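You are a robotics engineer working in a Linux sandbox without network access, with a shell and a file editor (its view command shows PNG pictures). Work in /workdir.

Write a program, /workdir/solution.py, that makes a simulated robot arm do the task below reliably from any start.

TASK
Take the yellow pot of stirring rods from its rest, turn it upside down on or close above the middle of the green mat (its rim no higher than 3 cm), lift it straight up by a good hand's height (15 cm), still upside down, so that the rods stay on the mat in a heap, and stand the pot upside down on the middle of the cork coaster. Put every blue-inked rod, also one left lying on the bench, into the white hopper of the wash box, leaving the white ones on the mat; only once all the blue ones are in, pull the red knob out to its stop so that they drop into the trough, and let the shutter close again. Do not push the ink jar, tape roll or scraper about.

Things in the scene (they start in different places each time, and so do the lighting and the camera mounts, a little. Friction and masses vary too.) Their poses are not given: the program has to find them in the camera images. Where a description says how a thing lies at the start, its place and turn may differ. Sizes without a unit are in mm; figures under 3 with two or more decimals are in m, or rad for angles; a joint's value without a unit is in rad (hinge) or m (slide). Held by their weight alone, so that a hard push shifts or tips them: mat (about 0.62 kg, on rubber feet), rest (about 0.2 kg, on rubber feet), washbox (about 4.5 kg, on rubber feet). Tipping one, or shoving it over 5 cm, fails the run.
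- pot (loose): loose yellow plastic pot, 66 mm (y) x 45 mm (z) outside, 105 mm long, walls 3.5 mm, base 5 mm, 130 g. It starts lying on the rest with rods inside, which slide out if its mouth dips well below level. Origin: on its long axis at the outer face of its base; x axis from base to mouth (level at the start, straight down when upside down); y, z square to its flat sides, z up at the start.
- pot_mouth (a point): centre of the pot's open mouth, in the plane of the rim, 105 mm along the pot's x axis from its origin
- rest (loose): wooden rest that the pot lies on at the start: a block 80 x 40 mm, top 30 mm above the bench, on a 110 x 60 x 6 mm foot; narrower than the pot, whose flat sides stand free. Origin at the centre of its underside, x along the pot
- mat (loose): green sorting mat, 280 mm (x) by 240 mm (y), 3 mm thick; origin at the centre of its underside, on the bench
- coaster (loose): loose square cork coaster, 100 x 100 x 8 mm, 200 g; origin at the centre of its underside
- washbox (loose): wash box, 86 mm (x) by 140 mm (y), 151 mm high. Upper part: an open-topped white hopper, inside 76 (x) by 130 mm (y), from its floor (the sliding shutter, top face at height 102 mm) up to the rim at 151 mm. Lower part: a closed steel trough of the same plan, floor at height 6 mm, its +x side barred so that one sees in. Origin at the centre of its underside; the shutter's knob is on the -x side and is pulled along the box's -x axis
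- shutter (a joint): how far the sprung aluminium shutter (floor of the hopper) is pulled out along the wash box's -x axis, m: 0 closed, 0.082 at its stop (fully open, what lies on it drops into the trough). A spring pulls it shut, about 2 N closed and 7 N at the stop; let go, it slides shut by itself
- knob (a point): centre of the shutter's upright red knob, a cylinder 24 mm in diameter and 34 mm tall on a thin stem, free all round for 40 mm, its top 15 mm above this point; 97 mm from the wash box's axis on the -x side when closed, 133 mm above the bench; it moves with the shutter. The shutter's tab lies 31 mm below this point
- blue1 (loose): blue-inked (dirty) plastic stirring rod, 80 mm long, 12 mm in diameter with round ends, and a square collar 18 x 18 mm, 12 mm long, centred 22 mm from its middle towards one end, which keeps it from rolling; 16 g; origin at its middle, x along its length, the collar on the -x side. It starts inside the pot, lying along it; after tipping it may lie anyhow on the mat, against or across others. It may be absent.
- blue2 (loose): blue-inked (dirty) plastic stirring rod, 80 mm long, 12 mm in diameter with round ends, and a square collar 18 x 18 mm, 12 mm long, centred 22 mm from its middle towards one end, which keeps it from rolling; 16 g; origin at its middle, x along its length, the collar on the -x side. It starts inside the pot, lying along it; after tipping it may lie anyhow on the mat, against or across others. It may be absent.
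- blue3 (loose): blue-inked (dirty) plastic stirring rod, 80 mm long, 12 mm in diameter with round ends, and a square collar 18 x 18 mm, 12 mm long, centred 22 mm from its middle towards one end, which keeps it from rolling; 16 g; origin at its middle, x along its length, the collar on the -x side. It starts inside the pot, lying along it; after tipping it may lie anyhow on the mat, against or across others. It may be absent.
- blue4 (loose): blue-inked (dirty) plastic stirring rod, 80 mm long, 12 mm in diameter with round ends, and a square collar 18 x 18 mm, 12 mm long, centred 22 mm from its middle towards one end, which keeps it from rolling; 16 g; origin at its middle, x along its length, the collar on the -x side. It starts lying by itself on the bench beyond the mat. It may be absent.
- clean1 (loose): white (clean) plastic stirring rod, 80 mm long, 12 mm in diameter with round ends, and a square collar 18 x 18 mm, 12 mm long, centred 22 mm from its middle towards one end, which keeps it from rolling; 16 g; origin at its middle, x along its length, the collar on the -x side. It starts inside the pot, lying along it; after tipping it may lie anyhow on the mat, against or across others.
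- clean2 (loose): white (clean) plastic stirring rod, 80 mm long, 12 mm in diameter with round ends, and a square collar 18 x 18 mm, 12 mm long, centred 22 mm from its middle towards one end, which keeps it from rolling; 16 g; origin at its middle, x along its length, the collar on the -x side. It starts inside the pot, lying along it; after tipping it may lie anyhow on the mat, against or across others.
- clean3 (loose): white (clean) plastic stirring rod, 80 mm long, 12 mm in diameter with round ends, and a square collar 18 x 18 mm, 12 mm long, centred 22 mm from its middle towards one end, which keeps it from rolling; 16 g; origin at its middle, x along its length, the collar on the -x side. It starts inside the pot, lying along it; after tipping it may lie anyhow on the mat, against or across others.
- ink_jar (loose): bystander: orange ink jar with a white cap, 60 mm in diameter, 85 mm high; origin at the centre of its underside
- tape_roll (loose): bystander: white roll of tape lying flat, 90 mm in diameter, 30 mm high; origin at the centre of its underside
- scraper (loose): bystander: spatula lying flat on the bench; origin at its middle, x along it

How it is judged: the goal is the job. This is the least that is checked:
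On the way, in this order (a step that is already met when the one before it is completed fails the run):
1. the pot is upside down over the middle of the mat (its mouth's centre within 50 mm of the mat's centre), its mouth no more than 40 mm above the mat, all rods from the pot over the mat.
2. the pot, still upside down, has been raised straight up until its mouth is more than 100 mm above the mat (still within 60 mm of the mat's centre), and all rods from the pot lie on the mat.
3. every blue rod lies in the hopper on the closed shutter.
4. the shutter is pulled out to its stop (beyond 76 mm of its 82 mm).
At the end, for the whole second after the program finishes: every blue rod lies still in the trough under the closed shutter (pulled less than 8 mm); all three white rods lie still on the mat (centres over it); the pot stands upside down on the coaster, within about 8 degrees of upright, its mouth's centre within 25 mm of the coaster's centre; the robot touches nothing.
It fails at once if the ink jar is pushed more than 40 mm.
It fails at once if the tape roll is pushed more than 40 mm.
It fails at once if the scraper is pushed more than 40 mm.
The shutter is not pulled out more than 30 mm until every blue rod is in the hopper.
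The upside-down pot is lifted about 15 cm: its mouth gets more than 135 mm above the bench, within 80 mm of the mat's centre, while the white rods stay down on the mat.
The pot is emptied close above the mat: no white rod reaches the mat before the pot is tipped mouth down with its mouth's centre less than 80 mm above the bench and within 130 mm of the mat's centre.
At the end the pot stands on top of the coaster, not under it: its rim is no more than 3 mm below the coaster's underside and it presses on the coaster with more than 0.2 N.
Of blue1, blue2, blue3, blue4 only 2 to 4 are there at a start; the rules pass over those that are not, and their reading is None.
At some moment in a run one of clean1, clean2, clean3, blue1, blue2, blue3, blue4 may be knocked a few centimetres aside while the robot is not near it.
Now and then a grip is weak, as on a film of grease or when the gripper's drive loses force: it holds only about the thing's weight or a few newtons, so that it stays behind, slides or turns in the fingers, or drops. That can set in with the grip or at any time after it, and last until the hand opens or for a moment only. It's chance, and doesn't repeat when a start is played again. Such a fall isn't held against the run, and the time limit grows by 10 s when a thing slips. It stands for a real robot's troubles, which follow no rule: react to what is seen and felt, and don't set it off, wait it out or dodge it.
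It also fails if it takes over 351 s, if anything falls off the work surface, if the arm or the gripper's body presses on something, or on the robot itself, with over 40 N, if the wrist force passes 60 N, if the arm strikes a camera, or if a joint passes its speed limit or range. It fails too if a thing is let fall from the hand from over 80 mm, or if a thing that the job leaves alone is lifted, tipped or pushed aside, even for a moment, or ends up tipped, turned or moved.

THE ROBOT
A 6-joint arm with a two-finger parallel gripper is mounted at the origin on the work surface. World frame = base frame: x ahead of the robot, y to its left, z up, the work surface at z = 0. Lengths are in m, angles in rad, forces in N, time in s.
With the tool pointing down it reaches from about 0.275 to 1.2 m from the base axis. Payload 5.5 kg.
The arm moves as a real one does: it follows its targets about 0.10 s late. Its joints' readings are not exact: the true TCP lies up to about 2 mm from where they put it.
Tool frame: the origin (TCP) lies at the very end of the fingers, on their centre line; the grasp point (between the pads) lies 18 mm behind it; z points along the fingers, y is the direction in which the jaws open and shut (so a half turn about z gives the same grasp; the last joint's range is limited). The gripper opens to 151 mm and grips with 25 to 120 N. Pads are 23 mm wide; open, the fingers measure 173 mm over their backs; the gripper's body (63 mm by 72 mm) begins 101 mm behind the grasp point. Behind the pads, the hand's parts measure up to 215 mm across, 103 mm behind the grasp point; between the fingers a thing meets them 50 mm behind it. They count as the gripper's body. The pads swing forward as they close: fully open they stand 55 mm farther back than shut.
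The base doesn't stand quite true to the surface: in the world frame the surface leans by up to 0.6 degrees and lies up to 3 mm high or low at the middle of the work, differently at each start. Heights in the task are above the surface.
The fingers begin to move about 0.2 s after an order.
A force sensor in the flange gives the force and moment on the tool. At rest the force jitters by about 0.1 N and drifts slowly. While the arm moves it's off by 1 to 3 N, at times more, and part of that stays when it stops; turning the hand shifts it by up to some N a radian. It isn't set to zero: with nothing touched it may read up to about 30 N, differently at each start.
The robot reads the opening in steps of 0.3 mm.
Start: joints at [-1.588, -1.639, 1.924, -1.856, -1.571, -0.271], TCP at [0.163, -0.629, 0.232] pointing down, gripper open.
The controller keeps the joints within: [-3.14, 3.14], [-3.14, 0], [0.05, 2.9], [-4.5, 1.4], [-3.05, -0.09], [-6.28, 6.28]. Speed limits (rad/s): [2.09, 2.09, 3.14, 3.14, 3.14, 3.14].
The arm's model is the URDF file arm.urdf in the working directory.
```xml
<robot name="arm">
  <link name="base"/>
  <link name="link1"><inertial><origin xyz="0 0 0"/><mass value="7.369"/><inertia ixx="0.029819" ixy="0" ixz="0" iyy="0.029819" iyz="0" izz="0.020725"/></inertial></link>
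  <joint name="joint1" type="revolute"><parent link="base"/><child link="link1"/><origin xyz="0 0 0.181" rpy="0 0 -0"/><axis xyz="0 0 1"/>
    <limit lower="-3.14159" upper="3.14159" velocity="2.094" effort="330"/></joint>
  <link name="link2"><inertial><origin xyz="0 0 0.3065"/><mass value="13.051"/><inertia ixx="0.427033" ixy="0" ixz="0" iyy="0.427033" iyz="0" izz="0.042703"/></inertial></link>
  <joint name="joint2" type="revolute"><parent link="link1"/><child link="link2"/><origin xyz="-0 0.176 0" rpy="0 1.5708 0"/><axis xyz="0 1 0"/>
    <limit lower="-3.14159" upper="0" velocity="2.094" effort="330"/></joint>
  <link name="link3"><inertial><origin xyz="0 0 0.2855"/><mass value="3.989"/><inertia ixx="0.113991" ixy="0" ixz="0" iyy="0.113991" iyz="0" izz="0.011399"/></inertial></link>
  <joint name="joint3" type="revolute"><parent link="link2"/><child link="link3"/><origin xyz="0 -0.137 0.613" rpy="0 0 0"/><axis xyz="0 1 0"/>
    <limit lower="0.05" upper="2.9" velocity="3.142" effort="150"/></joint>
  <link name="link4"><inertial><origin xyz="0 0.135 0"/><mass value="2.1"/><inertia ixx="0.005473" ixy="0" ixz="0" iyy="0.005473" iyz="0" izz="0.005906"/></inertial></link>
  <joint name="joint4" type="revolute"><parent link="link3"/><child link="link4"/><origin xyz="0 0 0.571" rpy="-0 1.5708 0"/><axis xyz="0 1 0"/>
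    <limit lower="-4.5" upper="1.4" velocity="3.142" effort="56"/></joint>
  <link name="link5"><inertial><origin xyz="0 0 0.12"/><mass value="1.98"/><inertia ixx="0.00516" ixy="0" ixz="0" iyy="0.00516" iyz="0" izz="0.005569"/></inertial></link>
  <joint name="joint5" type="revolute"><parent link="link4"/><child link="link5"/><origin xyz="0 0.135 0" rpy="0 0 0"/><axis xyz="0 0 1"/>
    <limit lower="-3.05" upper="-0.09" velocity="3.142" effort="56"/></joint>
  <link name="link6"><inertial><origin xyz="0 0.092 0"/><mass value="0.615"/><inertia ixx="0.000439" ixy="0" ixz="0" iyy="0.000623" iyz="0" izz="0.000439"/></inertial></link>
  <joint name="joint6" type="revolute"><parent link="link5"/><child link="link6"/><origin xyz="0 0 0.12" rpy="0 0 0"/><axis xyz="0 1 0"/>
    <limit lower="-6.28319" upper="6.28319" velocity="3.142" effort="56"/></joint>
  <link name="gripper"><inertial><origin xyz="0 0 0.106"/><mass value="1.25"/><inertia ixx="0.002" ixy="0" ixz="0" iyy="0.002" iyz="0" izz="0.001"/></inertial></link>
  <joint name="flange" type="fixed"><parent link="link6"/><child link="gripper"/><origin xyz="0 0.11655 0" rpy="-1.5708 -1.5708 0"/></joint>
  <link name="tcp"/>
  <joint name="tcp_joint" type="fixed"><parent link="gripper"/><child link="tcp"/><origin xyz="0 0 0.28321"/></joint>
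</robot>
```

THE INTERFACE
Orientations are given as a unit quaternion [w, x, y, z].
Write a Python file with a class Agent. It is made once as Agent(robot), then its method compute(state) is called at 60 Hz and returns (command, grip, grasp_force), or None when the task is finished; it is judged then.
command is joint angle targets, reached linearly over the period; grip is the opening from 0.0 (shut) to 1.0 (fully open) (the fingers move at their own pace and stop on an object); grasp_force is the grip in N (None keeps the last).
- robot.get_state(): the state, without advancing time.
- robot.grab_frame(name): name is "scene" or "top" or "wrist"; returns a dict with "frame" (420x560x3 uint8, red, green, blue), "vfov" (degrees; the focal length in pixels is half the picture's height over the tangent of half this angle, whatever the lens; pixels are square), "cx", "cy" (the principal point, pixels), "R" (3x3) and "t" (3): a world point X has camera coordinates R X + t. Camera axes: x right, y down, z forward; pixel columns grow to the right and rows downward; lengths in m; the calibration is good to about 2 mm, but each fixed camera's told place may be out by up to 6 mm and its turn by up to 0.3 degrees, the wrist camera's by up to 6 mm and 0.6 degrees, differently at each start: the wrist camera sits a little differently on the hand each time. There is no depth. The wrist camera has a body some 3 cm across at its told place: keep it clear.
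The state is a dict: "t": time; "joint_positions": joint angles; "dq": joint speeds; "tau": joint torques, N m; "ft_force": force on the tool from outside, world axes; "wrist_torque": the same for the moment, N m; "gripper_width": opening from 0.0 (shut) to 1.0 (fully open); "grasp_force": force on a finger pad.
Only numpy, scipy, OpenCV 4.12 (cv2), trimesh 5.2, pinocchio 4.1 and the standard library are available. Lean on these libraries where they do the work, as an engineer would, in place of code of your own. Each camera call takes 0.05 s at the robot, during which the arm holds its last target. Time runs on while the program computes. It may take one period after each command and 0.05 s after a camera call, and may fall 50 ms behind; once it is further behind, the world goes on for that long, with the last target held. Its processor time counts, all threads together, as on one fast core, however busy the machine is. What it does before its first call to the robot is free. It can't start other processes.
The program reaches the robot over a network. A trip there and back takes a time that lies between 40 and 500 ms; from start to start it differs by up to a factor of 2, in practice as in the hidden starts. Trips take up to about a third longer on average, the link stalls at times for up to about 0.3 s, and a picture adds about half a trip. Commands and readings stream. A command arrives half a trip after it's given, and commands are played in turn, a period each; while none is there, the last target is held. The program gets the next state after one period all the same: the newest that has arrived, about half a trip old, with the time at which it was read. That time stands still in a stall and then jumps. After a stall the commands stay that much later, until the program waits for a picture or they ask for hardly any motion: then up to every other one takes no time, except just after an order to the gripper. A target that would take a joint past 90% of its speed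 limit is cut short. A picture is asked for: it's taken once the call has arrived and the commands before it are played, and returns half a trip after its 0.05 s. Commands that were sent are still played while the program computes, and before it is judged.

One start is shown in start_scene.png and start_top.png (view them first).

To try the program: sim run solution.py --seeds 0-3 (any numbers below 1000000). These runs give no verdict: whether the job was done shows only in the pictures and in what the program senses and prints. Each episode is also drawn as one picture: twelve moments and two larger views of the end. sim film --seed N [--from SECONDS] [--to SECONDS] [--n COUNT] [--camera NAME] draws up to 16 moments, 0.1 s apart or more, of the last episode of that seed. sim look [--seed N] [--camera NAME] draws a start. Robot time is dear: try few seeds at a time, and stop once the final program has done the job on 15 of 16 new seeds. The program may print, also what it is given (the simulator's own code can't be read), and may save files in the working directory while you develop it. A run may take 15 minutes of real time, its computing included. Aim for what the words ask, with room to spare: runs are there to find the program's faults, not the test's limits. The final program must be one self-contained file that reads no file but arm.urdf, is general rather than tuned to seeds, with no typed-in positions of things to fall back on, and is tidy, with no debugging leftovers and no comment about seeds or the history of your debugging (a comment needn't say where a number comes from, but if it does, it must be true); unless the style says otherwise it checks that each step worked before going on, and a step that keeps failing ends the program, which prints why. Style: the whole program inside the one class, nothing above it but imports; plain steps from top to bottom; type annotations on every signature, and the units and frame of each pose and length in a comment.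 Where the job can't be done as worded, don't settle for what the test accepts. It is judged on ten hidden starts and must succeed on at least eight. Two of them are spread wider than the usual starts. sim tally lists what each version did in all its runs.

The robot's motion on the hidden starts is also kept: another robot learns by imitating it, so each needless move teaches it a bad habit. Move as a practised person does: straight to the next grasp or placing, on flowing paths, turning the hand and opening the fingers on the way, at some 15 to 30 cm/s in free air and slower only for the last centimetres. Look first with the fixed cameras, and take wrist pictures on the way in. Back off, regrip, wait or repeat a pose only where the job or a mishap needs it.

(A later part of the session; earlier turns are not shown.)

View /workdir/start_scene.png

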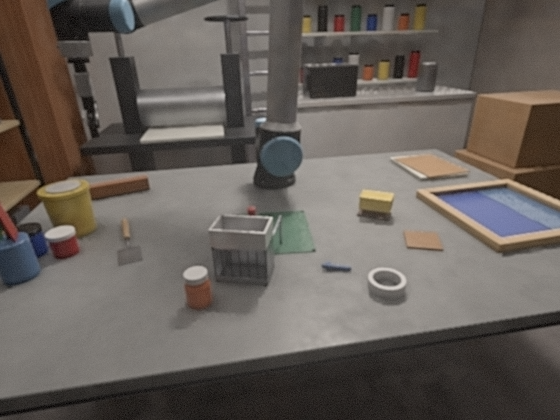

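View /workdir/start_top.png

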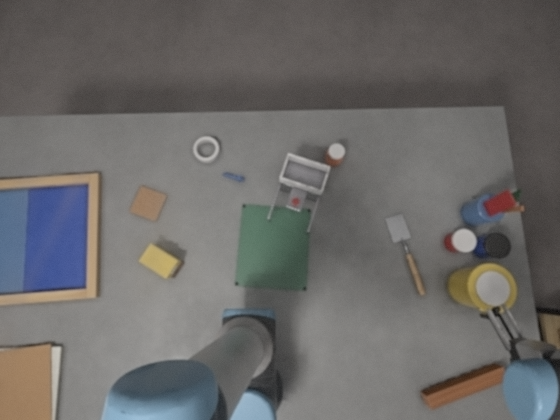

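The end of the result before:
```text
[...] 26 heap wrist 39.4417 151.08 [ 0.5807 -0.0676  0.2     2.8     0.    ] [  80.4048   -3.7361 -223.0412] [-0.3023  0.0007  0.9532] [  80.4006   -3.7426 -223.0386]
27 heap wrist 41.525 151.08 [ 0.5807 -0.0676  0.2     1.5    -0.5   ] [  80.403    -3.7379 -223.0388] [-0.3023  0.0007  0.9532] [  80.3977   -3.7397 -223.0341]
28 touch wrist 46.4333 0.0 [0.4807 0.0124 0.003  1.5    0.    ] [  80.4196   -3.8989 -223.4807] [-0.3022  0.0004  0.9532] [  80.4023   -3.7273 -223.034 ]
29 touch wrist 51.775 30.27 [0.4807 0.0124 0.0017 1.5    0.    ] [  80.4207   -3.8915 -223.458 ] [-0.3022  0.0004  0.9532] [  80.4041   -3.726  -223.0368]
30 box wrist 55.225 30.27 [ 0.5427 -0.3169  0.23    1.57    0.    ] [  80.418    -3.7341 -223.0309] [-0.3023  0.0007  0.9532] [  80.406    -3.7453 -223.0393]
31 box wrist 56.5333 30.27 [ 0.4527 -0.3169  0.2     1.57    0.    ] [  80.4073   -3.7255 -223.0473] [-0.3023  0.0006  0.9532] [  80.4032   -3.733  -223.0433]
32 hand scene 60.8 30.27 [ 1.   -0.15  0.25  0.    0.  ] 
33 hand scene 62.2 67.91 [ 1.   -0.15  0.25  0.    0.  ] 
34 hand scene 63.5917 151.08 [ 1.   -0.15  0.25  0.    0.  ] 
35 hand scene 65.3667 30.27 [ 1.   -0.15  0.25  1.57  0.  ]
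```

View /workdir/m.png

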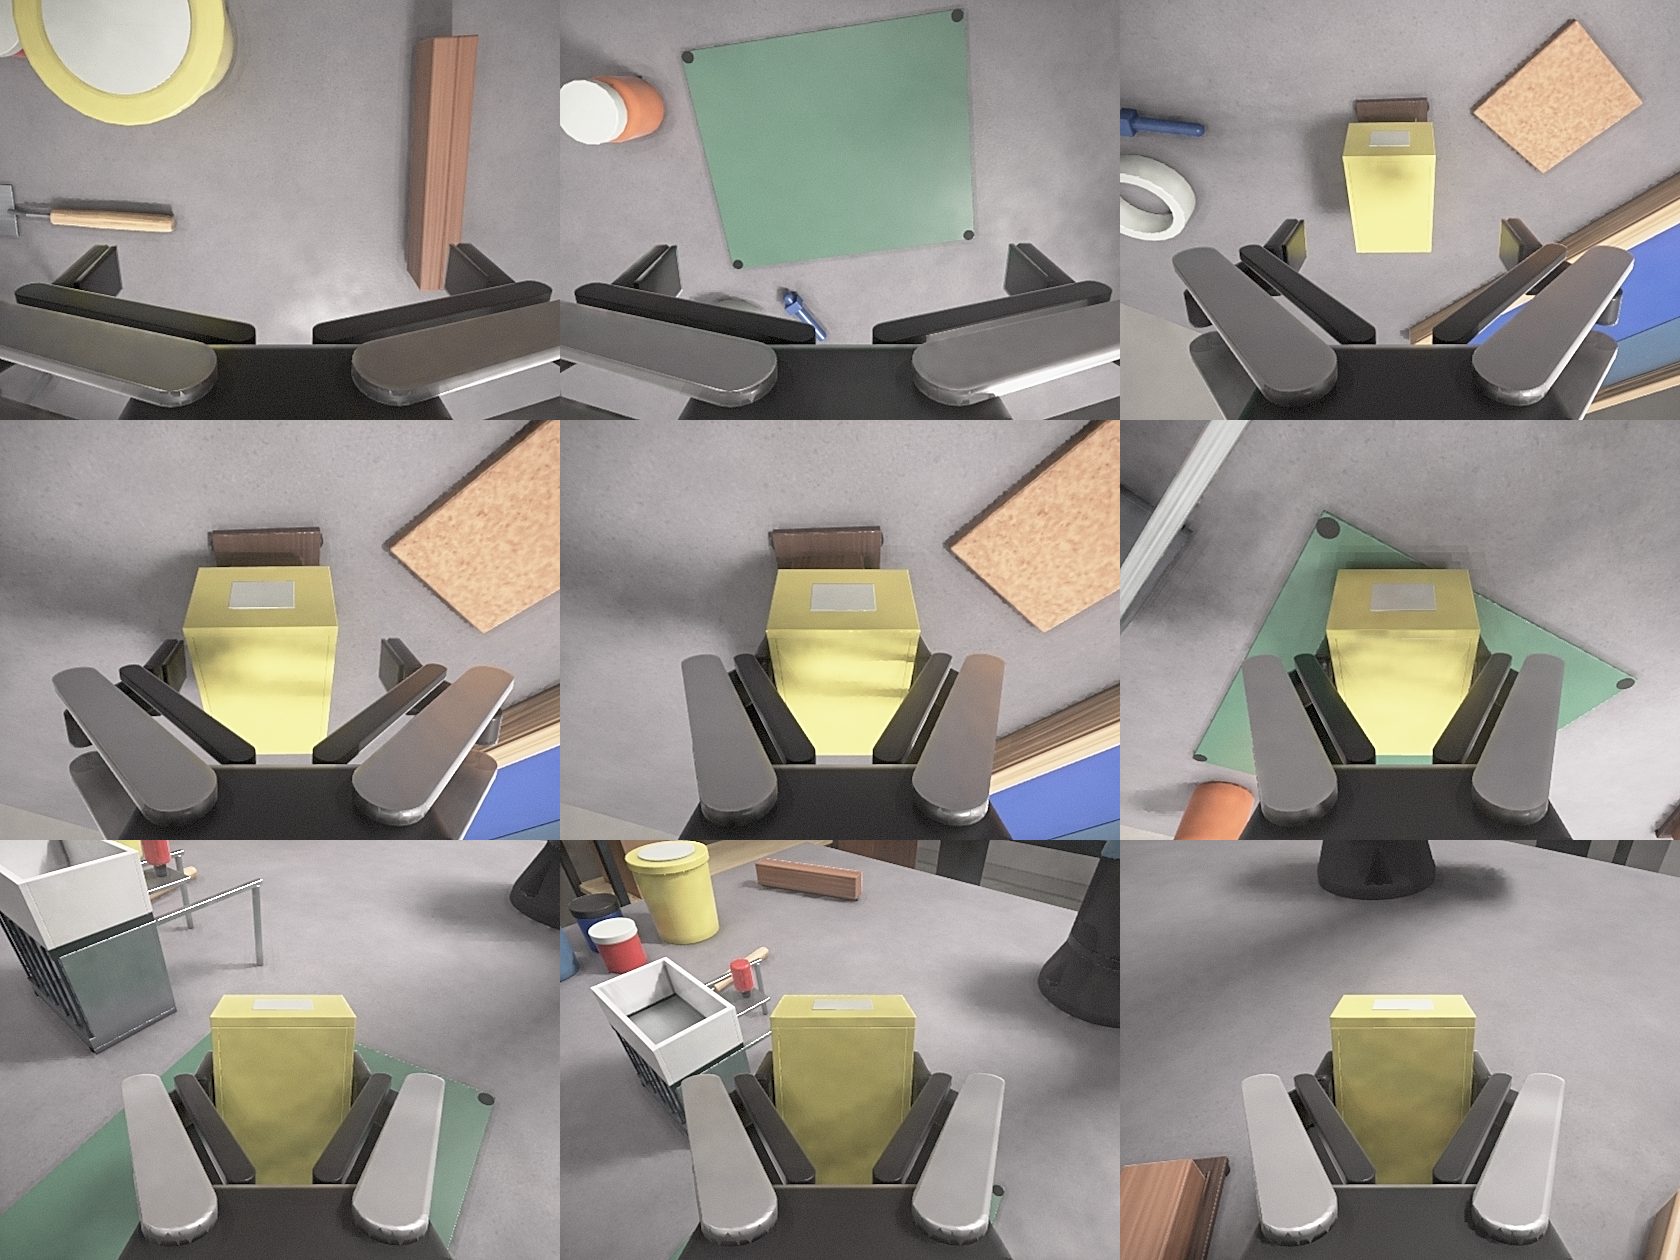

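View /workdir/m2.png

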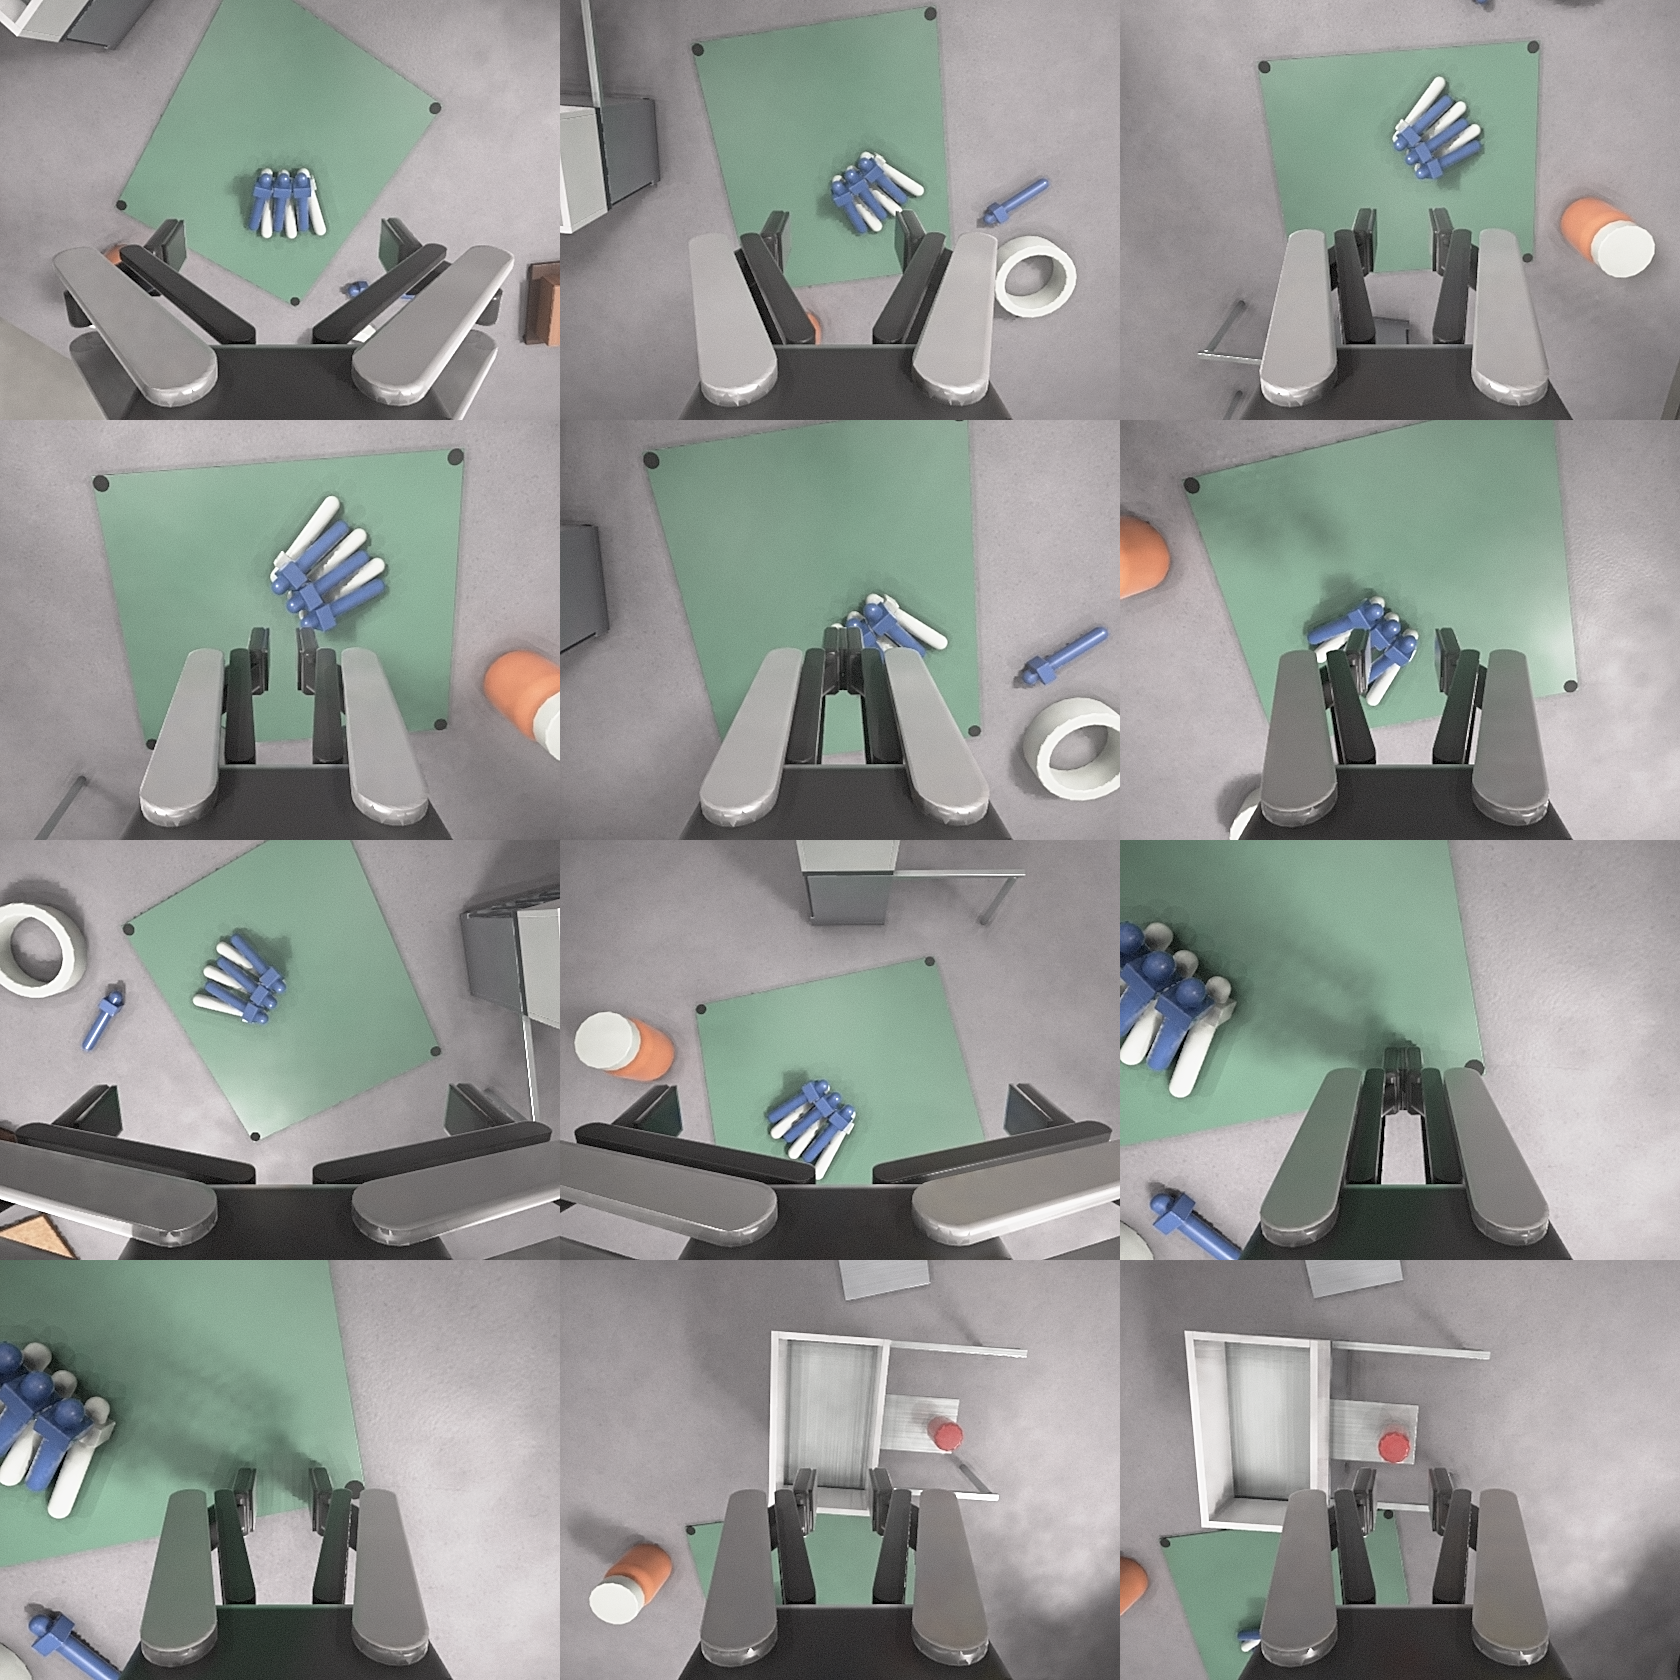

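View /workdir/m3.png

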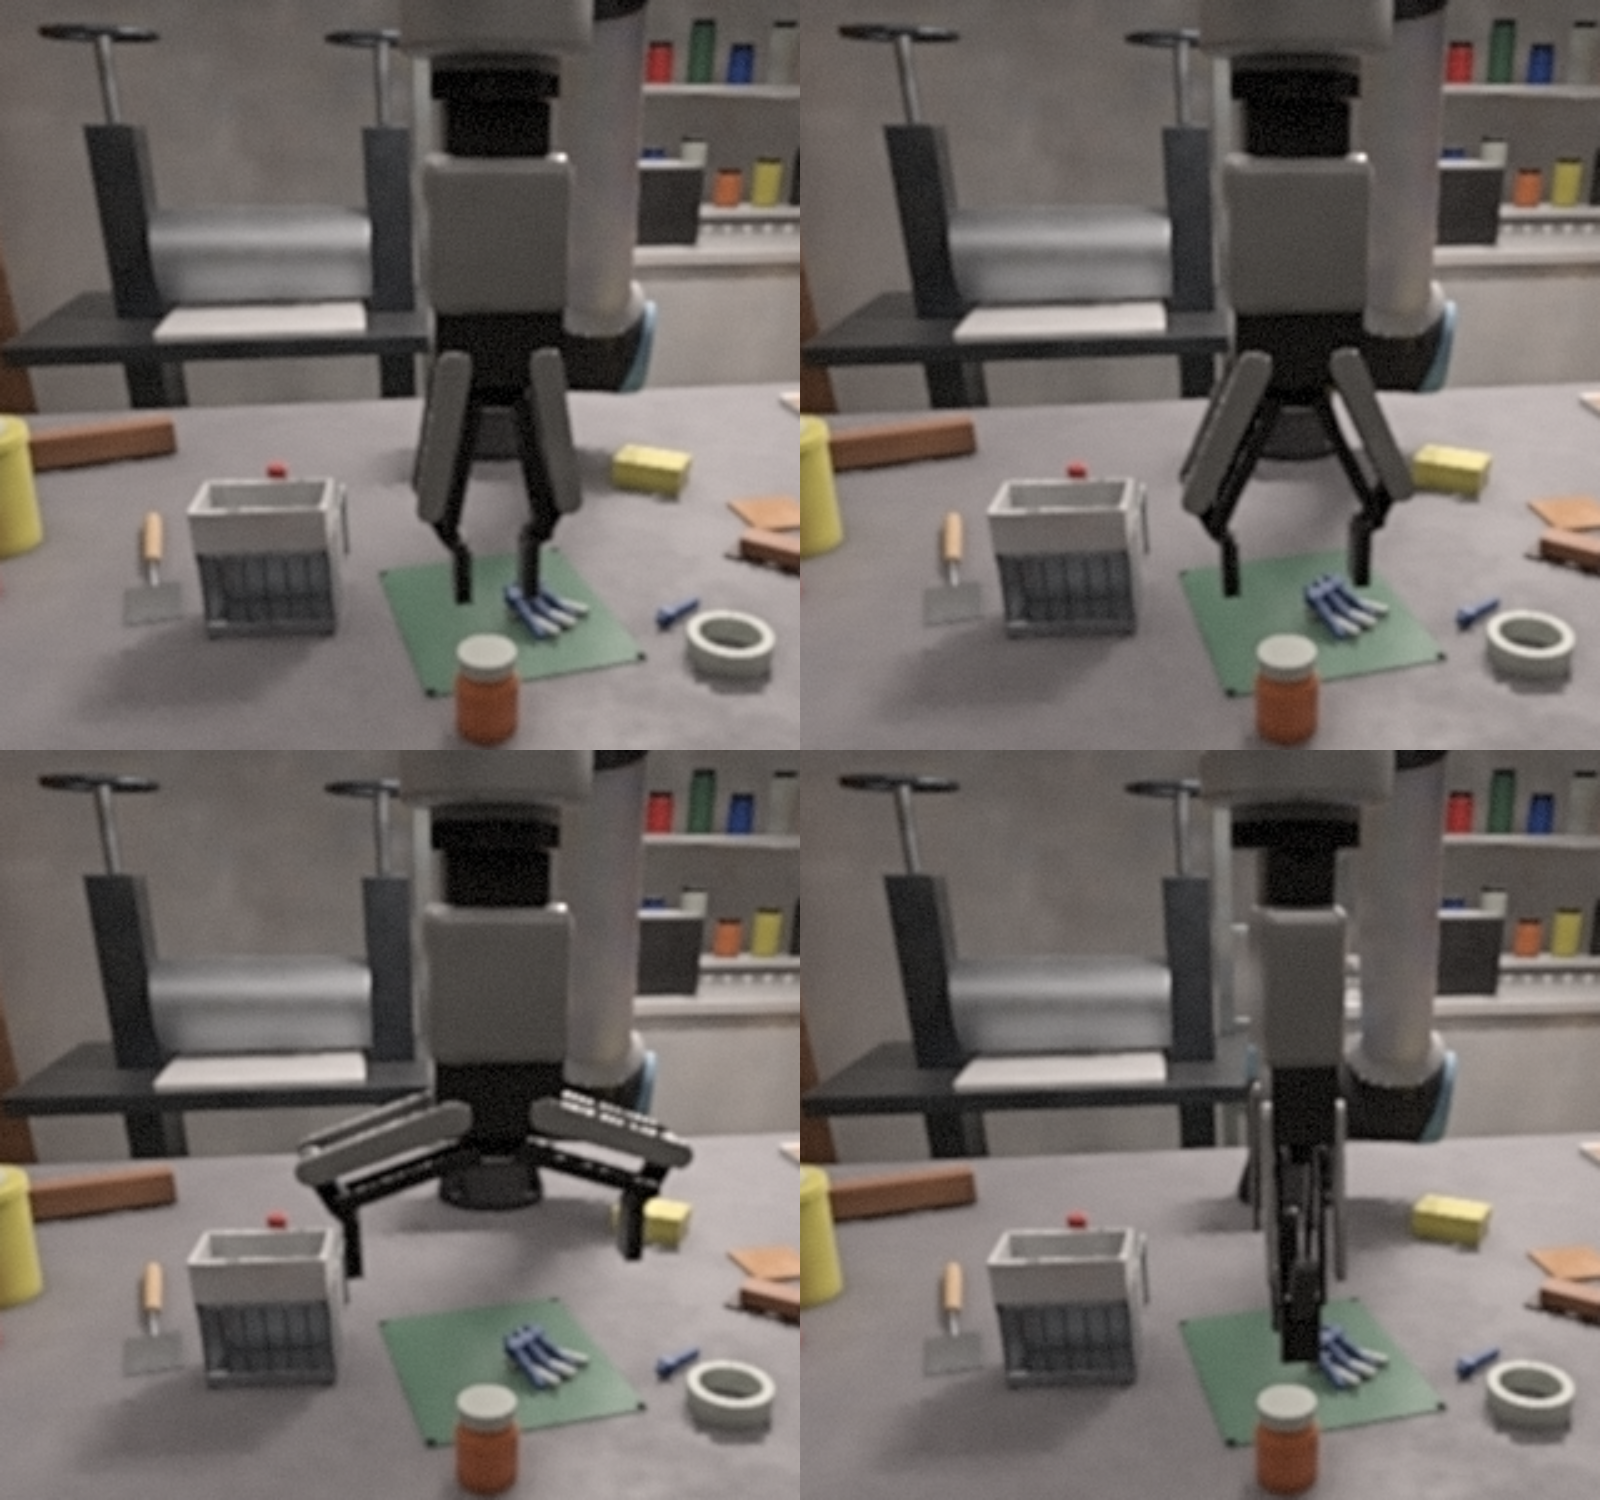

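```bash
cd /workdir; cat > dev/a.py <<'E'
from k import *
S,F=load(glob.glob('data/p1*')[0])
for st,q,g,p in S[::2]:
    t=st['t']
    if 8.2<t<10 and int(t*30)%2==0 or 13.4<t<15.4 or 45.6<t<46.5 or 51<t<51.7 or 22.1<t<23.6: print(f"{t:.3f}",p,(fk(st['joint_positions'])[2,3]*1e3).round(2),st['ft_force'].round(1),st['wrist_torque'].round(2),round(st['gripper_width']*151,1),round(st['grasp_force'],1))
E
python dev/a.py; sim film --seed 1 --from 13.7 --to 15.2 --n 16 --camera scene;  sim film --seed 1 --from 13.7 --to 15.2 --n 16 --camera wrist
```

```text
8.342 [0.5047 0.3011 0.0328 0.7762 0.4363] 32.83 [ -4.2 -16.8  -9.2] [-1.09  0.9   0.2 ] 105.8 0.0
8.408 [0.5047 0.3011 0.0328 0.7762 0.4363] 32.85 [ -4.6 -16.6  -9.2] [-1.09  0.91  0.19] 105.8 0.0
8.433 [0.5047 0.3011 0.0328 0.7762 0.4363] 32.84 [ -4.5 -16.5  -9.2] [-1.09  0.91  0.19] 105.8 0.0
8.475 [0.5047 0.3011 0.0328 0.7762 0.4363] 32.84 [ -4.4 -16.8  -9.3] [-1.09  0.92  0.19] 105.8 0.0
8.542 [0.5047 0.3011 0.0328 0.7762 0.4363] 32.85 [ -4.5 -16.7  -9.2] [-1.1   0.91  0.18] 105.8 0.0
8.608 [0.5047 0.3011 0.0328 0.7762 0.4363] 32.85 [ -4.3 -16.6  -9.4] [-1.08  0.89  0.18] 102.0 0.0
8.675 [0.5047 0.3011 0.0328 0.7762 0.4363] 32.85 [ -4.4 -16.6  -9.4] [-1.1   0.9   0.19] 91.3 0.0
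8.742 [0.5047 0.3011 0.0328 0.7762 0.4363] 32.91 [ -2.9 -18.6  -8.3] [-1.48  0.44 -0.09] 80.6 0.4
8.808 [0.5047 0.3011 0.0328 0.7762 0.4363] 33.0 [ -3.  -18.   -8.3] [-1.37  0.5  -0.04] 69.9 0.2
8.875 [0.5047 0.3011 0.0328 0.7762 0.4363] 33.19 [ -4.9 -17.2  -6. ] [-0.93  0.78  0.18] 65.4 37.3
8.892 [0.5047 0.3011 0.0328 0.7762 0.4363] 33.17 [ -4.6 -17.3  -5.5] [-0.81  0.58  0.15] 65.4 37.3
8.942 [0.5047 0.3011 0.0328 0.7762 0.4363] 33.17 [ -4.8 -17.1  -5.6] [-0.83  0.63  0.15] 65.4 37.3
9.000 [0.5047 0.3011 0.0328 0.7762 0.4363] 33.19 [ -4.6 -17.1  -5.6] [-0.84  0.63  0.15] 65.4 37.3
9.033 [0.5047 0.3011 0.0328 0.7762 0.4363] 33.18 [ -4.4 -17.2  -5.7] [-0.84  0.63  0.16] 65.4 37.3
9.075 [0.5047 0.3011 0.0328 0.7762 0.4363] 33.18 [ -4.8 -17.1  -5.7] [-0.84  0.63  0.16] 65.4 37.3
9.142 [0.5047 0.3011 0.0328 0.7762 0.4363] 33.18 [ -4.5 -16.9  -5.7] [-0.84  0.63  0.16] 65.4 37.3
9.208 [0.5047 0.3011 0.0328 0.7762 0.4363] 33.19 [ -4.8 -17.1  -5.8] [-0.84  0.62  0.16] 65.4 37.3
9.275 [0.5047 0.3011 0.0328 0.7762 0.4363] 33.18 [ -4.7 -17.   -5.8] [-0.83  0.63  0.16] 65.4 37.3
9.342 [0.5047 0.3011 0.0328 0.7762 0.4363] 33.18 [ -4.8 -17.1  -5.8] [-0.84  0.63  0.15] 65.4 37.3
9.408 [0.5047 0.3011 0.0328 0.7762 0.4363] 33.18 [ -4.6 -16.9  -5.5] [-0.85  0.63  0.16] 65.4 37.3
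9.475 [0.5047 0.3011 0.0328 0.7762 0.4363] 33.18 [ -4.6 -17.   -5.6] [-0.83  0.62  0.16] 65.4 37.3
9.542 [0.5047 0.3011 0.0328 0.7762 0.4363] 33.18 [ -4.5 -16.9  -5.8] [-0.84  0.63  0.16] 65.4 37.3
9.600 [0.5047 0.3011 0.0328 0.7762 0.4363] 33.18 [ -4.5 -17.   -5.7] [-0.83  0.63  0.16] 65.4 37.3
9.675 [0.5047 0.3011 0.0328 0.7762 0.4363] 33.17 [ -4.5 -16.9  -5.7] [-0.83  0.63  0.16] 65.4 37.3
9.742 [0.5047 0.3011 0.0328 0.7762 0.4363] 33.18 [ -4.6 -17.1  -5.4] [-0.84  0.63  0.16] 65.4 37.3
13.600 [ 0.5004 -0.1352  0.0158  0.7     0.4363] 15.68 [ -5.1 -16.2 -11.5] [-1.25  1.28  0.2 ] 65.4 38.2
13.633 [ 0.5004 -0.1352  0.0159  0.7     0.4359] 15.68 [ -5.2 -16.4 -11.8] [-1.26  1.27  0.2 ] 65.4 38.2
13.667 [ 0.5005 -0.1352  0.016   0.7     0.433 ] 15.67 [ -5.  -16.2 -11.5] [-1.25  1.28  0.19] 65.4 38.2
13.692 [ 0.5005 -0.1352  0.0164  0.7     0.4243] 15.67 [ -5.  -16.2 -11.6] [-1.26  1.28  0.18] 65.4 38.2
13.733 [ 0.5006 -0.1351  0.0173  0.7     0.4064] 15.67 [ -5.1 -16.2 -11.6] [-1.26  1.27  0.2 ] 65.4 38.2
13.758 [ 0.5008 -0.135   0.0188  0.7     0.3773] 15.67 [ -5.2 -16.3 -11.5] [-1.27  1.27  0.19] 65.4 38.2
13.792 [ 0.5011 -0.1347  0.0207  0.7     0.337 ] 15.66 [ -5.2 -16.3 -12. ] [-1.3   1.31  0.19] 65.4 38.2
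13.833 [ 0.5014 -0.1344  0.0231  0.7     0.2876] 15.71 [ -5.6 -17.2 -12.6] [-1.4   1.41  0.18] 65.4 38.2
13.858 [ 0.502  -0.134   0.0258  0.7     0.2323] 15.8 [ -6.3 -17.2 -13.3] [-1.46  1.48  0.18] 65.4 38.2
13.900 [ 0.5026 -0.1334  0.0285  0.7     0.1745] 16.2 [ -7.2 -18.2 -13.6] [-1.57  1.63  0.19] 65.4 38.2
13.933 [ 0.5034 -0.1327  0.0313  0.7     0.1164] 16.86 [ -8.1 -18.4 -13.8] [-1.57  1.66  0.2 ] 65.4 38.2
13.967 [ 0.5044 -0.1319  0.0339  0.7     0.0582] 17.99 [ -8.2 -18.  -13.5] [-1.49  1.58  0.2 ] 65.4 38.2
14.000 [ 0.5057 -0.1308  0.0365  0.7     0.    ] 19.52 [ -7.6 -18.8 -12.7] [-1.35  1.4   0.2 ] 65.4 38.2
14.033 [ 0.5073 -0.1295  0.039   0.7    -0.0582] 21.61 [ -6.9 -18.2 -11.7] [-1.12  1.16  0.2 ] 65.4 38.2
14.067 [ 0.5092 -0.1279  0.0414  0.7    -0.1164] 24.11 [ -6.4 -18.1 -10. ] [-0.91  0.87  0.2 ] 65.4 38.2
14.092 [ 0.5114 -0.126   0.0437  0.7    -0.1745] 26.16 [ -5.2 -16.7  -9.4] [-0.74  0.67  0.2 ] 65.4 38.2
14.133 [ 0.5139 -0.1239  0.0459  0.7    -0.2327] 29.67 [ -5.  -16.6  -8.9] [-0.51  0.39  0.22] 65.4 38.2
14.167 [ 0.5166 -0.1216  0.0481  0.7    -0.2909] 32.5 [ -4.  -16.3  -5.9] [-0.33  0.22  0.2 ] 65.4 38.2
14.192 [ 0.5195 -0.1192  0.0501  0.7    -0.3491] 34.55 [ -3.1 -17.1  -5.8] [-0.22  0.09  0.21] 65.4 38.2
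14.225 [ 0.5224 -0.1167  0.0521  0.7    -0.4072] 37.23 [ -5.3 -16.3  -5.5] [-0.08 -0.06  0.21] 65.4 38.2
14.267 [ 0.5254 -0.1142  0.054   0.7    -0.4654] 40.43 [ -4.6 -16.4  -6.4] [ 0.13 -0.27  0.21] 65.4 38.1
14.300 [ 0.5285 -0.1116  0.0559  0.7    -0.5236] 42.86 [ -3.8 -15.5  -6.7] [ 0.29 -0.44  0.22] 65.4 38.1
14.333 [ 0.5317 -0.1089  0.0579  0.7    -0.5818] 45.19 [ -4.3 -15.3  -5.8] [ 0.46 -0.61  0.2 ] 65.4 38.1
14.367 [ 0.5349 -0.1062  0.06    0.7    -0.64  ] 47.4 [ -3.7 -14.9  -5.1] [ 0.6  -0.78  0.2 ] 65.4 38.3
14.400 [ 0.5382 -0.1035  0.0621  0.7    -0.6981] 49.53 [ -2.6 -13.9  -4.8] [ 0.79 -1.    0.2 ] 65.4 38.3
14.417 [ 0.5415 -0.1007  0.0642  0.7    -0.7563] 50.54 [ -3.1 -14.2  -6.3] [ 0.86 -1.06  0.21] 65.4 38.3
14.467 [ 0.5449 -0.0978  0.0662  0.7    -0.8145] 53.79 [ -4.9 -14.1   6.6] [-0.63  0.49  0.22] 65.4 39.0
14.500 [ 0.5482 -0.095   0.0681  0.7    -0.8727] 56.14 [ -4.9 -15.    7. ] [-0.94  0.7   0.29] 65.4 39.2
14.533 [ 0.5516 -0.0921  0.0698  0.7    -0.9304] 58.39 [ -4.3 -15.7   8.6] [-1.03  0.75  0.32] 65.4 39.2
14.567 [ 0.5549 -0.0894  0.0713  0.7    -0.9857] 60.54 [ -4.4 -15.3   8.7] [-1.08  0.84  0.31] 65.4 39.2
14.600 [ 0.5578 -0.0869  0.0726  0.7    -1.0352] 62.69 [ -2.2 -15.3   9.2] [-1.35  0.75  0.34] 65.4 39.2
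14.633 [ 0.5602 -0.0849  0.0736  0.7    -1.0755] 64.79 [ -2.9 -15.1  11.4] [-1.53  1.17  0.3 ] 65.4 39.2
14.667 [ 0.562  -0.0834  0.0743  0.7    -1.1045] 66.83 [ -2.3 -15.4  12.2] [-1.53  1.41  0.26] 65.4 39.2
14.700 [ 0.563  -0.0825  0.0747  0.7    -1.1224] 68.72 [ -2.  -15.2  12.5] [-1.69  1.65  0.23] 65.4 39.2
14.733 [ 0.5635 -0.0821  0.0749  0.7    -1.1311] 70.42 [ -2.3 -13.9  12.2] [-1.64  1.58  0.24] 65.4 39.2
14.767 [ 0.5637 -0.0819  0.0749  0.7    -1.134 ] 71.64 [ -1.  -13.6   9.7] [-1.55  1.46  0.26] 65.4 39.2
14.800 [ 0.5637 -0.0819  0.0749  0.7    -1.1345] 72.6 [  0.1 -13.8  10.6] [-1.53  1.42  0.31] 65.4 39.1
14.825 [ 0.5637 -0.0819  0.0749  0.7    -1.1345] 73.2 [  0.  -13.9  11.2] [-1.63  1.62  0.28] 65.4 39.0
14.858 [ 0.5637 -0.0819  0.0749  0.7    -1.1345] 73.76 [  0.5 -13.1  10.5] [-1.41  1.25  0.35] 65.4 39.0
14.892 [ 0.5637 -0.0819  0.0749  0.7    -1.1345] 74.06 [  0.4 -13.    9. ] [-1.17  1.26  0.19] 65.4 38.9
14.925 [ 0.5637 -0.0819  0.0749  0.7    -1.1345] 74.23 [  0.3 -13.2   8.1] [-1.02  0.82  0.37] 65.4 38.9
14.958 [ 0.5637 -0.0819  0.0749  0.7    -1.1345] 74.44 [ -0.1 -13.8   8.1] [-1.04  0.83  0.44] 65.4 38.9
15.000 [ 0.5637 -0.0819  0.0749  0.7    -1.1345] 74.65 [  0.2 -13.7   6.5] [-0.46  0.27  0.36] 65.4 38.9
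15.033 [ 0.5637 -0.0819  0.0749  0.7    -1.1345] 74.79 [  0.4 -13.2   3.6] [ 0.24 -0.42  0.33] 65.4 38.9
15.067 [ 0.5637 -0.0819  0.0749  0.7    -1.1345] 74.89 [  0.6 -12.    0.1] [ 1.09 -1.22  0.19] 65.4 38.8
15.100 [ 0.5637 -0.0819  0.0749  0.7    -1.1345] 74.89 [  0.7 -12.2  -1.8] [ 1.48 -1.64  0.16] 65.4 38.7
15.133 [ 0.5637 -0.0819  0.0749  0.7    -1.1345] 74.9 [  0.9 -11.8  -2.8] [ 1.69 -1.92  0.17] 65.4 38.7
22.108 [ 0.3555  0.3512  0.0667  0.7    -1.1345] 67.2 [  1.7 -10.6  -5.5] [ 2.33 -2.63  0.12] 65.4 38.7
22.125 [ 0.3555  0.3512  0.0666  0.7    -1.1345] 67.15 [  1.6 -10.7  -5.5] [ 2.32 -2.64  0.12] 65.4 38.7
22.175 [ 0.3555  0.3512  0.0665  0.7    -1.1345] 67.01 [  1.7 -10.7  -5.5] [ 2.31 -2.63  0.12] 65.4 38.7
22.208 [ 0.3555  0.3512  0.0664  0.7    -1.1345] 66.92 [  1.8 -10.7  -5.4] [ 2.33 -2.62  0.12] 65.4 38.7
22.242 [ 0.3555  0.3512  0.0663  0.7    -1.1345] 66.83 [  1.8 -10.7  -5.3] [ 2.33 -2.62  0.11] 65.4 38.7
22.275 [ 0.3555  0.3512  0.0662  0.7    -1.1345] 66.72 [  1.9 -10.9  -5.2] [ 2.33 -2.63  0.11] 65.4 38.7
22.308 [ 0.3555  0.3512  0.0661  0.7    -1.1345] 66.61 [  1.8 -10.8  -5.5] [ 2.31 -2.63  0.12] 65.4 38.7
22.342 [ 0.3555  0.3512  0.066   0.7    -1.1345] 66.5 [  1.7 -10.7  -5.2] [ 2.3  -2.61  0.12] 65.4 38.7
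22.375 [ 0.3555  0.3512  0.0659  0.7    -1.1345] 66.42 [  1.6 -11.   -5. ] [ 2.25 -2.54  0.12] 65.4 38.7
22.408 [ 0.3555  0.3512  0.0658  0.7    -1.1345] 66.35 [  1.6 -10.6  -4.7] [ 2.18 -2.44  0.12] 65.4 38.7
22.433 [ 0.3555  0.3512  0.0657  0.7    -1.1345] 66.29 [  1.8 -10.8  -4.2] [ 2.11 -2.34  0.12] 65.4 38.6
22.467 [ 0.3555  0.3512  0.0656  0.7    -1.1345] 66.21 [  1.6 -10.7  -3.3] [ 1.97 -2.16  0.13] 65.4 38.7
22.508 [ 0.3555  0.3512  0.0656  0.7    -1.1345] 66.12 [  1.9 -10.6  -2.4] [ 1.76 -1.89  0.12] 65.4 38.7
22.542 [ 0.3555  0.3512  0.0656  0.7    -1.1345] 66.06 [  2.  -10.3  -1.3] [ 1.6  -1.66  0.13] 65.4 38.8
22.575 [ 0.3555  0.3512  0.0656  0.7    -1.1345] 66.0 [  2.  -10.1  -0.6] [ 1.43 -1.46  0.12] 65.4 38.8
22.608 [ 0.3555  0.3512  0.0656  0.7    -1.1345] 65.96 [  2.2 -10.4   0.4] [ 1.26 -1.25  0.12] 65.4 38.8
22.642 [ 0.3555  0.3512  0.0656  0.7    -1.1345] 65.91 [  2.  -10.4   1.2] [ 1.1  -1.03  0.12] 65.4 38.9
22.667 [ 0.3555  0.3512  0.0656  0.7    -1.1345] 65.9 [  2.2 -10.4   1.3] [ 1.04 -0.96  0.12] 65.4 38.9
22.708 [ 0.3555  0.3512  0.0656  0.7    -1.1345] 65.88 [  2.1 -10.3   1.5] [ 0.99 -0.89  0.11] 65.4 38.9
22.742 [ 0.3555  0.3512  0.0656  0.7    -1.1345] 65.91 [  2.  -10.5   1.7] [ 0.95 -0.83  0.1 ] 65.4 38.9
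22.767 [ 0.3555  0.3512  0.0656  0.7    -1.1345] 65.91 [  1.9 -10.4   2. ] [ 0.92 -0.79  0.1 ] 65.4 38.9
22.808 [ 0.3555  0.3512  0.0656  0.7    -1.1345] 65.9 [  2.1 -10.2   2. ] [ 0.9  -0.77  0.1 ] 65.4 38.9
22.842 [ 0.3555  0.3512  0.0656  0.7    -1.1345] 65.91 [  2.  -10.2   2.1] [ 0.9  -0.77  0.1 ] 65.4 38.9
22.858 [ 0.3555  0.3512  0.0656  0.7    -1.1345] 65.9 [  2.  -10.2   2.2] [ 0.9  -0.76  0.1 ] 65.4 38.9
22.908 [ 0.3555  0.3512  0.0656  0.7    -1.1345] 65.84 [  1.9 -10.6  -3.5] [ 1.96 -2.21  0.14] 68.2 0.0
22.925 [ 0.3555  0.3512  0.0656  0.7    -1.1345] 65.74 [  1.8 -10.7  -3.7] [ 1.98 -2.23  0.12] 70.5 0.0
22.975 [ 0.3555  0.3512  0.0656  0.7    -1.1345] 65.62 [  1.8 -10.6  -3.9] [ 1.99 -2.24  0.12] 78.3 0.0
23.000 [ 0.3555  0.3512  0.0656  0.7    -1.1345] 65.62 [  1.7 -10.5  -3.7] [ 1.99 -2.24  0.11] 82.4 0.0
23.042 [ 0.3555  0.3512  0.0656  0.7    -1.1345] 65.59 [  1.7 -10.5  -3.8] [ 1.98 -2.23  0.12] 89.0 0.0
23.075 [ 0.3555  0.3512  0.0656  0.7    -1.1345] 65.58 [  1.8 -10.2  -3.5] [ 1.98 -2.22  0.12] 94.4 0.0
23.108 [ 0.3555  0.3512  0.0656  0.7    -1.1345] 65.59 [  1.9 -10.3  -3.5] [ 1.98 -2.23  0.12] 99.7 0.0
23.142 [ 0.3555  0.3512  0.0656  0.7    -1.1345] 65.59 [  1.8 -10.3  -3.5] [ 1.98 -2.25  0.12] 104.5 0.0
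23.175 [ 0.3555  0.3512  0.0656  0.7    -1.1345] 65.58 [  1.6 -10.5  -3.8] [ 1.99 -2.22  0.11] 105.5 0.0
23.208 [ 0.3555  0.3512  0.0656  0.7    -1.1345] 65.58 [  1.6 -10.5  -3.8] [ 1.98 -2.23  0.12] 105.8 0.0
23.242 [ 0.3555  0.3512  0.0656  0.7    -1.1345] 65.58 [  1.6 -10.7  -3.7] [ 1.99 -2.23  0.11] 105.8 0.0
23.275 [ 0.3555  0.3512  0.0656  0.7    -1.1345] 65.57 [  1.5 -10.6  -3.8] [ 1.99 -2.23  0.12] 105.8 0.0
23.308 [ 0.3555  0.3512  0.0656  0.7    -1.1345] 65.58 [  1.6 -10.8  -3.9] [ 1.99 -2.23  0.12] 105.8 0.0
23.342 [ 0.3555  0.3512  0.0656  0.7    -1.1345] 65.59 [  1.4 -10.6  -3.8] [ 1.97 -2.23  0.12] 105.8 0.0
23.375 [ 0.3555  0.3512  0.0656  0.7    -1.1345] 65.6 [  1.6 -10.7  -3.7] [ 1.98 -2.24  0.1 ] 105.8 0.0
23.408 [ 0.3555  0.3512  0.0656  0.7    -1.1345] 65.6 [  1.5 -10.6  -3.7] [ 1.98 -2.23  0.11] 105.8 0.0
23.442 [ 0.3555  0.3512  0.0656  0.7    -1.1345] 65.58 [  1.5 -10.7  -4. ] [ 1.99 -2.22  0.11] 105.8 0.0
23.467 [ 0.3555  0.3512  0.0656  0.7    -1.1345] 65.58 [  1.5 -10.6  -3.6] [ 1.98 -2.22  0.12] 105.8 0.0
23.500 [ 0.3555  0.3512  0.0656  0.7    -1.1345] 65.58 [  1.4 -10.5  -3.7] [ 1.98 -2.24  0.11] 105.8 0.0
23.542 [ 0.3555  0.3512  0.0656  0.7    -1.1345] 65.58 [  1.5 -10.5  -3.6] [ 1.99 -2.23  0.11] 105.8 0.0
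23.575 [ 0.3555  0.3512  0.0656  0.7    -1.1345] 65.59 [  1.8 -10.6  -3.7] [ 1.98 -2.23  0.12] 105.8 0.0
45.608 [0.4807 0.0124 0.0046 1.5    0.    ] 5.19 [  1.  -16.   -6.3] [ 0.01 -0.04  0.1 ] -0.0 0.0
45.642 [0.4807 0.0124 0.0045 1.5    0.    ] 5.09 [  1.1 -16.   -6.6] [ 0.02 -0.03  0.11] 0.0 0.0
45.675 [0.4807 0.0124 0.0044 1.5    0.    ] 4.99 [  0.8 -16.1  -6.3] [ 0.02 -0.03  0.11] 0.0 0.0
45.700 [0.4807 0.0124 0.0043 1.5    0.    ] 4.9 [  0.7 -16.2  -6.2] [ 0.01 -0.04  0.1 ] 0.0 0.0
45.742 [0.4807 0.0124 0.0042 1.5    0.    ] 4.77 [  0.9 -16.2  -6.5] [ 0.01 -0.02  0.11] 0.0 0.0
45.775 [0.4807 0.0124 0.0041 1.5    0.    ] 4.68 [  0.8 -16.   -6.3] [ 0.01 -0.04  0.11] -0.0 0.0
45.808 [0.4807 0.0124 0.004  1.5    0.    ] 4.59 [  0.7 -16.1  -6.3] [ 0.01 -0.03  0.11] 0.0 0.0
45.833 [0.4807 0.0124 0.0039 1.5    0.    ] 4.51 [  0.8 -16.   -6.5] [ 0.01 -0.03  0.11] -0.0 0.0
45.875 [0.4807 0.0124 0.0038 1.5    0.    ] 4.38 [  0.7 -16.2  -6.3] [ 0.01 -0.04  0.11] 0.0 0.0
45.900 [0.4807 0.0124 0.0037 1.5    0.    ] 4.31 [  0.8 -16.   -6.4] [ 0.01 -0.04  0.11] 0.0 0.0
45.933 [0.4807 0.0124 0.0036 1.5    0.    ] 4.22 [  0.7 -15.8  -6.4] [ 0.   -0.02  0.11] 0.0 0.0
45.975 [0.4807 0.0124 0.0035 1.5    0.    ] 4.09 [  0.8 -16.   -6.2] [ 0.02 -0.03  0.11] 0.0 0.0
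46.000 [0.4807 0.0124 0.0034 1.5    0.    ] 4.0 [  0.6 -15.9  -6.3] [ 0.02 -0.04  0.11] 0.0 0.0
46.042 [0.4807 0.0124 0.0033 1.5    0.    ] 3.89 [  0.9 -16.1  -6.2] [ 0.01 -0.03  0.1 ] -0.0 0.0
46.075 [0.4807 0.0124 0.0032 1.5    0.    ] 3.78 [  0.6 -15.9  -6.5] [ 0.02 -0.03  0.1 ] 0.0 0.0
46.108 [0.4807 0.0124 0.0031 1.5    0.    ] 3.68 [  0.4 -15.6  -5.8] [0.02 0.02 0.11] 0.0 0.4
46.142 [0.4807 0.0124 0.003  1.5    0.    ] 3.63 [ -0.6 -15.3  -2.7] [0.22 0.46 0.1 ] 0.0 2.0
46.175 [0.4807 0.0124 0.003  1.5    0.    ] 3.58 [ -2.1 -15.    0.4] [0.43 1.02 0.1 ] 0.0 3.5
46.208 [0.4807 0.0124 0.003  1.5    0.    ] 3.55 [ -3.3 -14.7   3.5] [0.62 1.57 0.1 ] 0.0 5.0
46.242 [0.4807 0.0124 0.003  1.5    0.    ] 3.5 [ -4.8 -14.1   6.5] [0.77 2.16 0.1 ] 0.0 6.5
46.467 [0.4807 0.0124 0.003  1.5    0.    ] 3.41 [ -8.1 -13.   12.9] [1.12 3.46 0.1 ] 0.0 9.4
46.483 [0.4807 0.0124 0.0031 1.5    0.    ] 3.43 [ -8.1 -13.1  12.5] [1.13 3.45 0.1 ] 0.0 9.4
51.017 [0.4807 0.0124 0.003  1.5    0.    ] 3.68 [  0.9 -16.   -5.8] [ 0.01 -0.03  0.1 ] 30.3 0.0
51.067 [0.4807 0.0124 0.0029 1.5    0.    ] 3.53 [  0.8 -15.8  -5.8] [ 0.01 -0.02  0.11] 30.3 0.0
51.083 [0.4807 0.0124 0.0028 1.5    0.    ] 3.48 [  0.9 -16.   -6. ] [ 0.01 -0.02  0.1 ] 30.3 0.0
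51.133 [0.4807 0.0124 0.0027 1.5    0.    ] 3.33 [  0.8 -15.8  -5.8] [ 0.01 -0.03  0.1 ] 30.3 0.0
51.167 [0.4807 0.0124 0.0026 1.5    0.    ] 3.24 [  0.8 -15.7  -5.8] [ 0.01 -0.02  0.11] 30.3 0.0
51.200 [0.4807 0.0124 0.0025 1.5    0.    ] 3.14 [  1.  -15.6  -5.9] [ 0.01 -0.02  0.1 ] 30.3 0.0
51.233 [0.4807 0.0124 0.0024 1.5    0.    ] 3.03 [  0.8 -15.8  -6. ] [ 0.   -0.02  0.11] 30.3 0.0
51.267 [0.4807 0.0124 0.0023 1.5    0.    ] 2.93 [  0.5 -15.7  -6.2] [ 0.01 -0.03  0.1 ] 30.3 0.0
51.300 [0.4807 0.0124 0.0022 1.5    0.    ] 2.83 [  0.6 -15.8  -6.1] [ 0.   -0.03  0.11] 30.3 0.0
51.325 [0.4807 0.0124 0.0021 1.5    0.    ] 2.76 [  0.8 -15.7  -6.1] [ 0.02 -0.03  0.11] 30.3 0.0
51.367 [0.4807 0.0124 0.002  1.5    0.    ] 2.63 [  0.9 -16.   -6. ] [ 0.01 -0.02  0.1 ] 30.3 0.0
51.400 [0.4807 0.0124 0.0019 1.5    0.    ] 2.53 [  0.9 -15.9  -5.9] [ 0.   -0.03  0.11] 30.3 0.0
51.433 [0.4807 0.0124 0.0018 1.5    0.    ] 2.44 [  0.8 -16.   -6. ] [-0.   -0.04  0.11] 30.3 0.0
51.467 [0.4807 0.0124 0.0017 1.5    0.    ] 2.33 [  0.6 -15.7  -5.8] [ 0.02 -0.01  0.1 ] 30.3 0.2
51.492 [0.4807 0.0124 0.0017 1.5    0.    ] 2.27 [  0.  -15.7  -3.4] [0.12 0.29 0.11] 30.3 1.4
51.533 [0.4807 0.0124 0.0017 1.5    0.    ] 2.21 [ -1.5 -15.2   0.6] [0.4  1.08 0.09] 30.3 3.3
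51.558 [0.4807 0.0124 0.0017 1.5    0.    ] 2.17 [ -2.7 -14.6   2.8] [0.54 1.52 0.09] 30.3 4.5
51.600 [0.4807 0.0124 0.0017 1.5    0.    ] 2.12 [ -4.4 -14.1   6.4] [0.74 2.17 0.08] 30.3 6.2
picture: /workdir/pics/part_3_1.png
picture: /workdir/pics/part_4_1.png
```

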